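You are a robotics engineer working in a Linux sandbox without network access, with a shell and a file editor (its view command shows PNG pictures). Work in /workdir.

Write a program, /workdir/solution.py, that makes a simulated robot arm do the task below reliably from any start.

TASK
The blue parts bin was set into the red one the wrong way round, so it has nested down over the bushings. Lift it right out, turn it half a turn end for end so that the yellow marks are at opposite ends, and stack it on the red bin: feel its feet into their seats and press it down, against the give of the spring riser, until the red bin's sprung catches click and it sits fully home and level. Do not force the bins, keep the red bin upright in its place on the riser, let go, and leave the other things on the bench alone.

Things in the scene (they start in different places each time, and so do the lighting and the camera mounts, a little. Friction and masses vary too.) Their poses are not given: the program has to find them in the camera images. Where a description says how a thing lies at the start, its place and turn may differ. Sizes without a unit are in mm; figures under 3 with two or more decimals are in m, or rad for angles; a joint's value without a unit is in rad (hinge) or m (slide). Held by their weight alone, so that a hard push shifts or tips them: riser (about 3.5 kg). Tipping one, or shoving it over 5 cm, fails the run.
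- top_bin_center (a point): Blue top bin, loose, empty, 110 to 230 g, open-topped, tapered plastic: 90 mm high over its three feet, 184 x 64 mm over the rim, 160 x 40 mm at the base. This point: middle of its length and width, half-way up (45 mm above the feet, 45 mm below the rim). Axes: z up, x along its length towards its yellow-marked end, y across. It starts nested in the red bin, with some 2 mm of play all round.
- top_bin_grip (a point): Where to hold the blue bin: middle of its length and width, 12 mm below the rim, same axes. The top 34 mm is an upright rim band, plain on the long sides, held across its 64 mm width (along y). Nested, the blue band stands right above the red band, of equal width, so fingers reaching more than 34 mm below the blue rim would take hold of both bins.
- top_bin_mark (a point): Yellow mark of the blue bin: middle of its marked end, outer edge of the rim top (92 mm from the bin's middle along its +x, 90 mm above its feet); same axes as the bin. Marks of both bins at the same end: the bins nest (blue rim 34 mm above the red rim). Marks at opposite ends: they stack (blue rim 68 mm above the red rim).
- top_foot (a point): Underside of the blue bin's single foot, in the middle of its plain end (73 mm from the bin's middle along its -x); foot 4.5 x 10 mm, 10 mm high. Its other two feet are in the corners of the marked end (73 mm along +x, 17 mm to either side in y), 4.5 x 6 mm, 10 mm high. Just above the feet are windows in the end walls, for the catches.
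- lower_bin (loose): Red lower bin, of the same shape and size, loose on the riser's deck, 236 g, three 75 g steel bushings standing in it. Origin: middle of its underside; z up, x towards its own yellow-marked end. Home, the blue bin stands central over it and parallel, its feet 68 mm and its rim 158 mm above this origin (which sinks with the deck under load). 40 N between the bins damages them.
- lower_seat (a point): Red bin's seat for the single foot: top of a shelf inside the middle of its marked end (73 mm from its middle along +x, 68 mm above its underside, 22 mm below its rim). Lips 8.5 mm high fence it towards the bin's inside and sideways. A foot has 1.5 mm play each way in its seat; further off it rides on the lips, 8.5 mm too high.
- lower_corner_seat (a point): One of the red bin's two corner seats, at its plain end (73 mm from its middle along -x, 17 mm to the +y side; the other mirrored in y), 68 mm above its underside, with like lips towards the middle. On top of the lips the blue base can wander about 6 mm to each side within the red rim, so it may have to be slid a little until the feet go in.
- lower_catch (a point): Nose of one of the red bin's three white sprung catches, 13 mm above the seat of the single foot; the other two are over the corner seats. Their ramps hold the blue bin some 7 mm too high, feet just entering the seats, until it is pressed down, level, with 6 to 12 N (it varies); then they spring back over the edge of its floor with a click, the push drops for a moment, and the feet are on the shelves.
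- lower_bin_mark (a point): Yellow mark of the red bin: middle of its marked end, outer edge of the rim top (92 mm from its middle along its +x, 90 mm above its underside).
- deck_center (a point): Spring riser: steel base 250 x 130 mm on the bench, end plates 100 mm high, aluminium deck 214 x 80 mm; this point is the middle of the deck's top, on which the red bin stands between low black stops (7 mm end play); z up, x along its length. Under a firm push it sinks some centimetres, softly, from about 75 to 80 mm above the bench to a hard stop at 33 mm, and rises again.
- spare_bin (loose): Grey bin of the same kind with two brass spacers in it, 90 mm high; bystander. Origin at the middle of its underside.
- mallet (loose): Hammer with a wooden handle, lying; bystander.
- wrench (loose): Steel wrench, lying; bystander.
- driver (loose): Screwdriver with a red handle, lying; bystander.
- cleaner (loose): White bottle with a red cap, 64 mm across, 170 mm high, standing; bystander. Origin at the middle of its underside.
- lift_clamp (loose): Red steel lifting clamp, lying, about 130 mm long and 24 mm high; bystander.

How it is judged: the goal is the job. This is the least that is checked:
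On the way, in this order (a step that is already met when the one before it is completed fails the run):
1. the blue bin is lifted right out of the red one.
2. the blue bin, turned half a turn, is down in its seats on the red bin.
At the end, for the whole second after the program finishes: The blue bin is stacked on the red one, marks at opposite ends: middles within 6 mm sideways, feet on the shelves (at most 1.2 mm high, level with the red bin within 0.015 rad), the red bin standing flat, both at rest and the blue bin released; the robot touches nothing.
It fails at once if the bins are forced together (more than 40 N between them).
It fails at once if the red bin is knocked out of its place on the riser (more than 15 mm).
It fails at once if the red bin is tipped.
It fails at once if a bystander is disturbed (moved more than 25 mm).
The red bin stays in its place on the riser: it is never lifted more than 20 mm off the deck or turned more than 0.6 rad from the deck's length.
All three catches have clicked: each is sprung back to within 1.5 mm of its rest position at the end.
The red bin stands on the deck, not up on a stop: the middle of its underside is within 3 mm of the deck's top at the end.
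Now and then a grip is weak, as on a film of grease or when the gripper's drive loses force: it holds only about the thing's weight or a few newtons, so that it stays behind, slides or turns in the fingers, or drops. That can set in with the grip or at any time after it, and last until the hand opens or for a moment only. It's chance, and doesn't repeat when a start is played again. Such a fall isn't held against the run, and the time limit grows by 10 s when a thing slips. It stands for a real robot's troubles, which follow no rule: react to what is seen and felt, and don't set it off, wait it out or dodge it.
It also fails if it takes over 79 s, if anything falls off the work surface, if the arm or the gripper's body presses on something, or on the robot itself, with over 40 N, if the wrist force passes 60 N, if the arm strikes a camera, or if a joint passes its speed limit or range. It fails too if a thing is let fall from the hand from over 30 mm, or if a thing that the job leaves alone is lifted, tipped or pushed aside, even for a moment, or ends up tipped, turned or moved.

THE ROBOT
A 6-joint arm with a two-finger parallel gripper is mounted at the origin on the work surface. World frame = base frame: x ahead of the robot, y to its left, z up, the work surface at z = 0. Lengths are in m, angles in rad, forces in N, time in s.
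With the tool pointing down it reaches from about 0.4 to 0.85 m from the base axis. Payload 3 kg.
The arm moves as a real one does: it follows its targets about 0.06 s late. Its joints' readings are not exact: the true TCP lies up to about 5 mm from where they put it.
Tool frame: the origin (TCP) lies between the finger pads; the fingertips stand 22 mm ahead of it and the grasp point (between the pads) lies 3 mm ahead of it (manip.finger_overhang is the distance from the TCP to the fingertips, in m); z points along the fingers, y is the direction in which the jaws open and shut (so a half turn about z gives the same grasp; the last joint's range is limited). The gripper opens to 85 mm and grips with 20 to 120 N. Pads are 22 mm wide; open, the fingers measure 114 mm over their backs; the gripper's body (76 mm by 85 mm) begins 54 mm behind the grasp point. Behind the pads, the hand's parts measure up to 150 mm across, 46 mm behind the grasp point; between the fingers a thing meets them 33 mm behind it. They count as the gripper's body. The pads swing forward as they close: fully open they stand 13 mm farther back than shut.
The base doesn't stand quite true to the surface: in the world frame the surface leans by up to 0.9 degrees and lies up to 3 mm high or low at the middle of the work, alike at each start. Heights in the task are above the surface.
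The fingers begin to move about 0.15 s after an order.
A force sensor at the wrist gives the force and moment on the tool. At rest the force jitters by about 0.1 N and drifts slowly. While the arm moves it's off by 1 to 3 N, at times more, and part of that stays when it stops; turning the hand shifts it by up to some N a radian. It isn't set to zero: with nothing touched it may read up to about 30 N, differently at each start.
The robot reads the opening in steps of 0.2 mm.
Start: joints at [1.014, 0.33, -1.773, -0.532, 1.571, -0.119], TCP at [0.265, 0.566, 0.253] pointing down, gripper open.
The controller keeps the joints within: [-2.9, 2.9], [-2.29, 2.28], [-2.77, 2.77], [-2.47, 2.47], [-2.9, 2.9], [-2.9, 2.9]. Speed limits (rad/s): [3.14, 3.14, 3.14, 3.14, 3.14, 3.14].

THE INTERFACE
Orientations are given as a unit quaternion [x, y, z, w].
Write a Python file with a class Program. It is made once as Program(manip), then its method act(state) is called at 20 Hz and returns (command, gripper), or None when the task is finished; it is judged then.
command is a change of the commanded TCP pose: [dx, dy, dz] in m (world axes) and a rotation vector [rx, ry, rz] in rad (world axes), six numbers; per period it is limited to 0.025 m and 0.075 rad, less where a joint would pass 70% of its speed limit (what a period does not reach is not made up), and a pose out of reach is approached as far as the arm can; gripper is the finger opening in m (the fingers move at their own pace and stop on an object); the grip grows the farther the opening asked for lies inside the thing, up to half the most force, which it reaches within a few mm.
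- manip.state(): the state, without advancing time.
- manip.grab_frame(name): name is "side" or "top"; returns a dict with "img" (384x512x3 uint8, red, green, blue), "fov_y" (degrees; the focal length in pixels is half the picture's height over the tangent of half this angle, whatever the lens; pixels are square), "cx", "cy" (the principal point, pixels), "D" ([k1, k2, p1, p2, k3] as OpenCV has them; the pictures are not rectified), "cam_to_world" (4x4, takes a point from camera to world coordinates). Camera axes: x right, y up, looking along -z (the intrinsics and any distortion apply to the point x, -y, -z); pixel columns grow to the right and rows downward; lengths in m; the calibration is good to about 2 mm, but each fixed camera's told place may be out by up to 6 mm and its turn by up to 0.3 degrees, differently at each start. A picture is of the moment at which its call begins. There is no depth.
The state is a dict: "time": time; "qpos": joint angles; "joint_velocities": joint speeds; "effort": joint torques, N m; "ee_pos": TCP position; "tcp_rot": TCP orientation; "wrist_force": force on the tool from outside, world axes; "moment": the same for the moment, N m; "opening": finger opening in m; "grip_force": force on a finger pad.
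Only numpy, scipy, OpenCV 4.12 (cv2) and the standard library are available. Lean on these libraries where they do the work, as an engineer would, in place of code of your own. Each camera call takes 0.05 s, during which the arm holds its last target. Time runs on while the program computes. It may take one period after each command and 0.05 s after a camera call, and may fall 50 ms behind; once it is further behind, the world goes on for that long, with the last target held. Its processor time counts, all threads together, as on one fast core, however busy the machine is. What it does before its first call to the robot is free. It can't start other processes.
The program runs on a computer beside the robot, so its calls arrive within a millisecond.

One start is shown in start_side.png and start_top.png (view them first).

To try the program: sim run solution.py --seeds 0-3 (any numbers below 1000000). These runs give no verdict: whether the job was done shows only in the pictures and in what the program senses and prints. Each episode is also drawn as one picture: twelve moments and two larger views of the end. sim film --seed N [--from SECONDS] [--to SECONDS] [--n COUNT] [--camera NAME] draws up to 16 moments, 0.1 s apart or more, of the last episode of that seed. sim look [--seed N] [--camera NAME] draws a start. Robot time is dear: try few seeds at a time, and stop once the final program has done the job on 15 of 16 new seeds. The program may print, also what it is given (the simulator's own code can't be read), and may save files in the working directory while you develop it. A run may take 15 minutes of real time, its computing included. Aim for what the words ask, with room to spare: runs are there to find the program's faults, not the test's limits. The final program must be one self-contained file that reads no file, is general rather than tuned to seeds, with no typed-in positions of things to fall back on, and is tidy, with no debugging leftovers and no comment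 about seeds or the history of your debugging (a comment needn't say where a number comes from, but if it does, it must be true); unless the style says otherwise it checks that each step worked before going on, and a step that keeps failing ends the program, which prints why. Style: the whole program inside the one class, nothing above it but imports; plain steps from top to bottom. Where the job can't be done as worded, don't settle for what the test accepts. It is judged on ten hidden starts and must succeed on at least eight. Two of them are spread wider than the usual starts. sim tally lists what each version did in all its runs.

View /workdir/start_side.png

View /workdir/start_top.png

```bash
cd /workdir; ls -la; sim --help; sim run --help; sim look --help; sim film --help; nproc; python3 -c "import cv2,scipy,numpy;print(cv2.__version__,scipy.__version__,numpy.__version__)"; pip list 2>/dev/null
```

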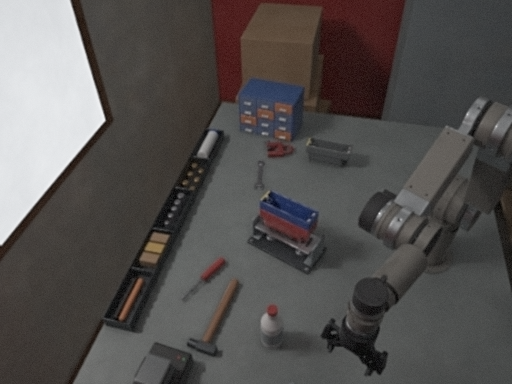

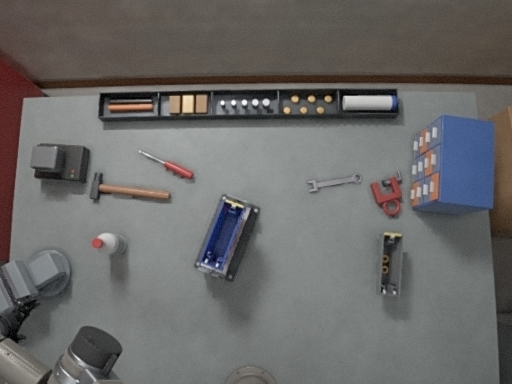

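```text
total 532
drwxr-xr-x  3 agent agent   4096 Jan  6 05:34 .
drwxr-xr-x 23 root  root    4096 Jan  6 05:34 ..
drwxr-xr-x  2 agent agent   4096 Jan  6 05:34 pics
-rw-r--r--  1 agent agent 269119 Jan  1  1970 start_side.png
-rw-r--r--  1 agent agent 259652 Jan  1  1970 start_top.png
usage: sim [-h] {run,look,film,tally} ...

positional arguments:
  {run,look,film,tally}

options:
  -h, --help            show this help message and exit
usage: sim run [-h] [--seeds SEEDS] [--film] program

positional arguments:
  program

options:
  -h, --help     show this help message and exit
  --seeds SEEDS
  --film
usage: sim look [-h] [--seed SEED] [--camera CAMERA]

options:
  -h, --help       show this help message and exit
  --seed SEED
  --camera CAMERA
usage: sim film [-h] [--seed SEED] [--from START] [--to STOP] [--n N]
                [--camera CAMERA]

options:
  -h, --help       show this help message and exit
  --seed SEED
  --from START
  --to STOP
  --n N
  --camera CAMERA
4
4.12.0 1.16.1 2.3.5
```

```bash
cd /workdir; cat > probe.py <<'E'
import numpy as np, pickle, time
class Program:
    def __init__(s, manip):
        s.m=manip
        print([a for a in dir(manip) if not a.startswith('_')], manip.finger_overhang)
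    def act(s, st):
        d={n:s.m.grab_frame(n) for n in ('top','side')}
        d2={n:s.m.grab_frame(n) for n in ('top','side')}
        np.set_printoptions(precision=4,suppress=True)
        print(st)
        for n in d: print(n,{k:v for k,v in d[n].items() if k!='img'})
        pickle.dump((d,d2,st),open('/workdir/d_%d.pkl'%int(time.time()*1000),'wb'))
        return None
E
sim run probe.py --seeds 0-1; ls . pics; sim look --seed 2; sim look --seed 3 --camera top; sim tally
```

```text
seed 0: ran (1.5 s)
  peaks (forces smoothed over 0.04 s; joint_speed as a share of its limit): {'wrist_N': 0.02, 'joint_speed': 0.0}
  printed:
    ['IKError', 'finger_overhang', 'grab_frame', 'state'] 0.022
    {'time': 0.0, 'qpos': array([ 1.0139,  0.3304, -1.7733, -0.5317,  1.5708, -0.119 ]), 'joint_velocities': array([ 0.0003, -0.0003, -0.0009,  0.0005, -0.0007, -0.0002]), 'effort': array([  0.1753, -49.5223,  22.9879,  -5.6638,   0.0021,   0.0097]), 'ee_pos': array([0.2649, 0.5658, 0.2527]), 'tcp_rot': array([ 0.8438,  0.5366, -0.0005,  0.0003]), 'wrist_force': array([  8.3911,  16.1531, -27.0581]), 'moment': array([ 0.3746, -0.4855, -0.1724]), 'grip_force': 0.0, 'opening': 0.08543200000000001}
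    top {'fov_y': 52.288830809891486, 'cx': 255.43048812590212, 'cy': 191.52905374329444, 'D': array([-0.0897,  0.    ,  0.    ,  0.    ,  0.    ]), 'cam_to_world': array([[-0.0073,  0.9847, -0.1743,  0.4108],
           [-1.    , -0.0071,  0.0018, -0.0417],
           [ 0.0005,  0.1743,  0.9847,  1.261 ],
           [ 0.    ,  0.    ,  0.    ,  1.    ]])}
    side {'fov_y': 48.62173025942252, 'cx': 255.452823196446, 'cy': 192.59511821756368, 'D': array([-0.0791,  0.    ,  0.    ,  0.    ,  0.    ]), 'cam_to_world': array([[-0.971 ,  0.1731, -0.1651,  0.3656],
           [-0.239 , -0.6732,  0.6998,  0.9918],
           [ 0.01  ,  0.7189,  0.695 ,  1.159 ],
           [ 0.    ,  0.    ,  0.    ,  1.    ]])}
seed 1: ran (1.5 s)
  peaks (forces smoothed over 0.04 s; joint_speed as a share of its limit): {'wrist_N': 0.02, 'joint_speed': 0.0}
  printed:
    ['IKError', 'finger_overhang', 'grab_frame', 'state'] 0.022
    {'time': 0.0, 'qpos': array([ 1.0139,  0.3304, -1.7733, -0.5317,  1.5708, -0.119 ]), 'joint_velocities': array([-0.0002,  0.0001, -0.0008,  0.0008,  0.0007,  0.0004]), 'effort': array([  0.1806, -49.5541,  23.    ,  -5.6602,   0.029 ,   0.0226]), 'ee_pos': array([0.2649, 0.5658, 0.2527]), 'tcp_rot': array([ 0.8438,  0.5366, -0.0005,  0.0003]), 'wrist_force': array([  2.4125, -15.3811,  -6.9768]), 'moment': array([-0.1537,  0.0725, -0.1958]), 'grip_force': 0.0, 'opening': 0.08543200000000001}
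    top {'fov_y': 52.288830809891486, 'cx': 255.43048812590212, 'cy': 191.52905374329444, 'D': array([-0.0897,  0.    ,  0.    ,  0.    ,  0.    ]), 'cam_to_world': array([[-0.0198,  0.983 , -0.1827,  0.3932],
           [-0.9998, -0.0205, -0.0019, -0.0312],
           [-0.0056,  0.1826,  0.9832,  1.2819],
           [ 0.    ,  0.    ,  0.    ,  1.    ]])}
    side {'fov_y': 48.62173025942252, 'cx': 255.452823196446, 'cy': 192.59511821756368, 'D': array([-0.0791,  0.    ,  0.    ,  0.    ,  0.    ]), 'cam_to_world': array([[-0.9781,  0.1304, -0.1621,  0.3651],
           [-0.2071, -0.6863,  0.6972,  1.0061],
           [-0.0203,  0.7155,  0.6983,  1.1735],
           [ 0.    ,  0.    ,  0.    ,  1.    ]])}
2 run
.:
d_1799213673181.pkl
d_1799213673254.pkl
pics
probe.py
start_side.png
start_top.png

pics:
picture: /workdir/pics/look_1.png
picture: /workdir/pics/look_2.png
version 1, probe.py: 2 runs, on seeds 0-1; peak wrist force 0 N, highest fall 0 mm, largest shift of a thing to be left alone 0 mm
The program as it stands hasn't run.
```

```bash
cd /workdir; cat > crop.py <<'E'
import pickle,glob,cv2,numpy as np
def proj(f,P):
    T=f['cam_to_world'];p=(np.atleast_2d(P)-T[:3,3])@T[:3,:3]*[1,-1,-1]
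    F=192/np.tan(np.radians(f['fov_y'])/2)
    return cv2.projectPoints(p,np.zeros(3),np.zeros(3),np.array([[F,0,f['cx']],[0,F,f['cy']],[0,0,1]]),f['D'])[0][:,0]
if __name__=='__main__':
  rows=[]
  for fn in sorted(glob.glob('d_*.pkl')):
    d,d2,st=pickle.load(open(fn,'rb'))
    r=[]
    for n in d:
        u,v=proj(d[n],[0.58,0.02,0.13])[0].astype(int)
        im=(d[n]['img'].astype(float)+d2[n]['img'])/2
        print(np.std(d[n]['img'].astype(float)-d2[n]['img']))
        r.append(cv2.resize(im[v-65:v+65,u-65:u+65,::-1],None,fx=6,fy=6,interpolation=cv2.INTER_CUBIC))
    rows.append(np.hstack(r))
  cv2.imwrite('c.png',np.clip(np.vstack(rows)*1.4,0,255))
E
python3 crop.py
```

View /workdir/c.png

View /workdir/pics/look_1.png

View /workdir/pics/look_2.png

```text
2.6759399393685444
3.479916090209429
2.824913020981648
2.8190851860174067
[ WARN:0@0.186] global loadsave.cpp:1063 imwrite_ Unsupported depth image for selected encoder is fallbacked to CV_8U.
```

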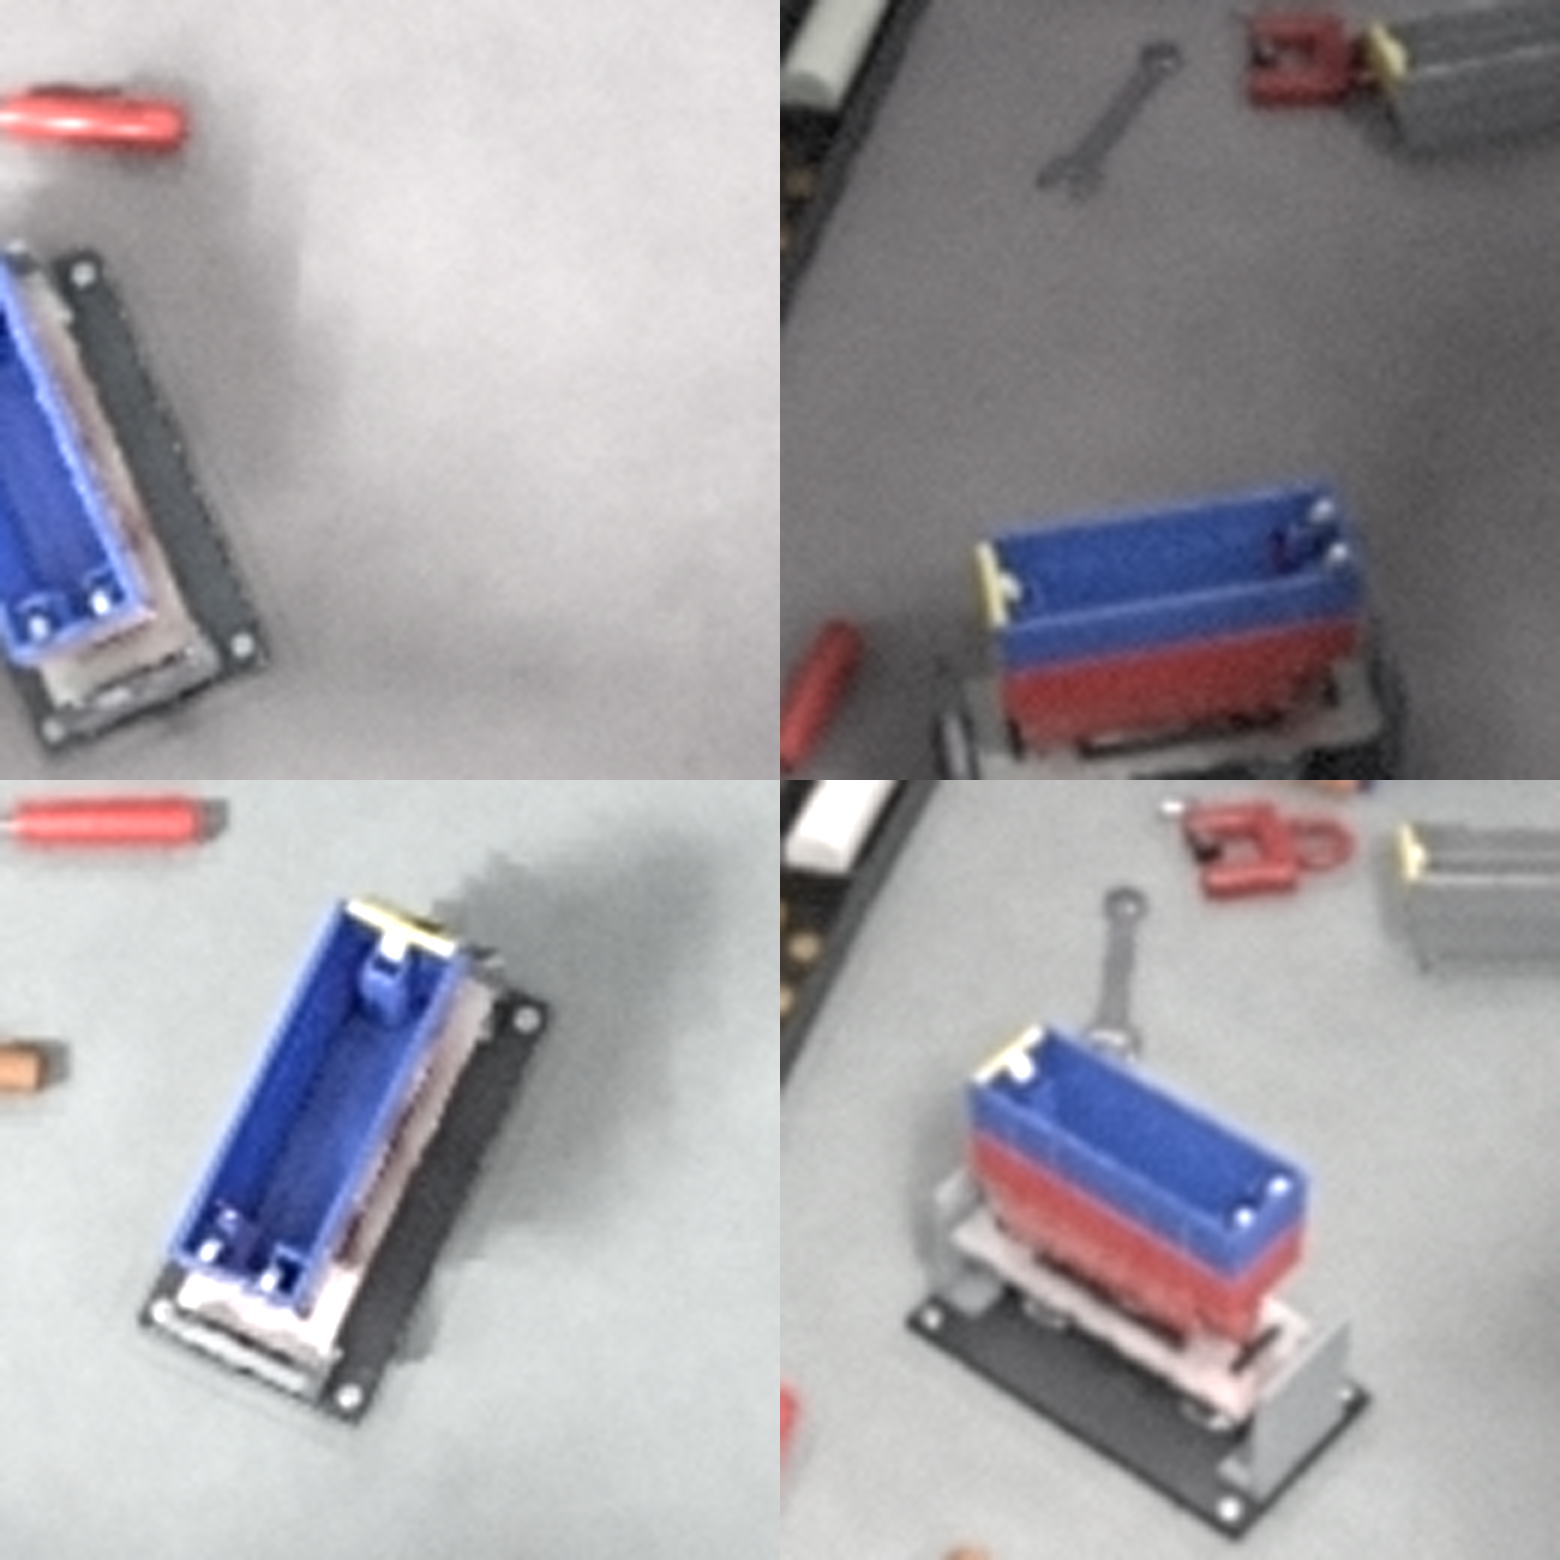

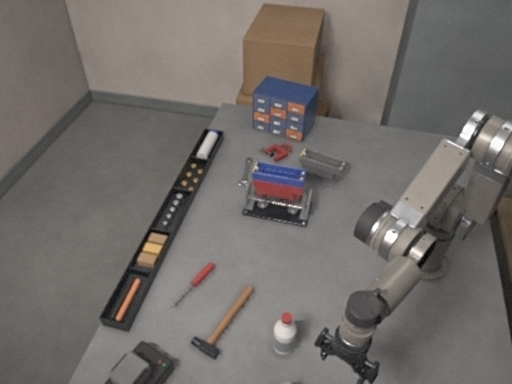

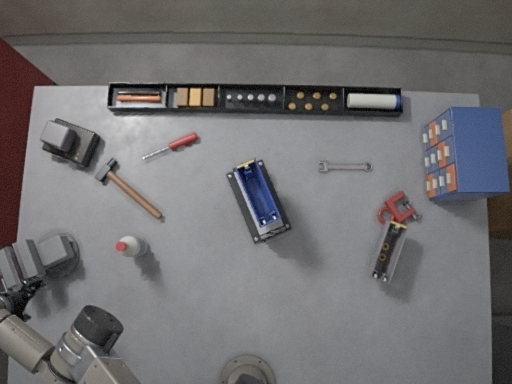

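```bash
cd /workdir; for s in $(seq 4 23); do sim look --seed $s --camera top >/dev/null; done; ls pics; python3 - <<'E'
import cv2,numpy as np
ims=[cv2.imread(f'pics/look_{i}.png')[60:340,90:450] for i in range(3,23)]
cv2.imwrite('c.png',np.vstack([np.hstack(ims[i:i+5]) for i in range(0,20,5)]))
E
sim look --seed 0 --camera foo
```

View /workdir/c.png

```text
look_1.png
look_10.png
look_11.png
look_12.png
look_13.png
look_14.png
look_15.png
look_16.png
look_17.png
look_18.png
look_19.png
look_2.png
look_20.png
look_21.png
look_22.png
look_3.png
look_4.png
look_5.png
look_6.png
look_7.png
look_8.png
look_9.png
refused: cameras: side, top
```

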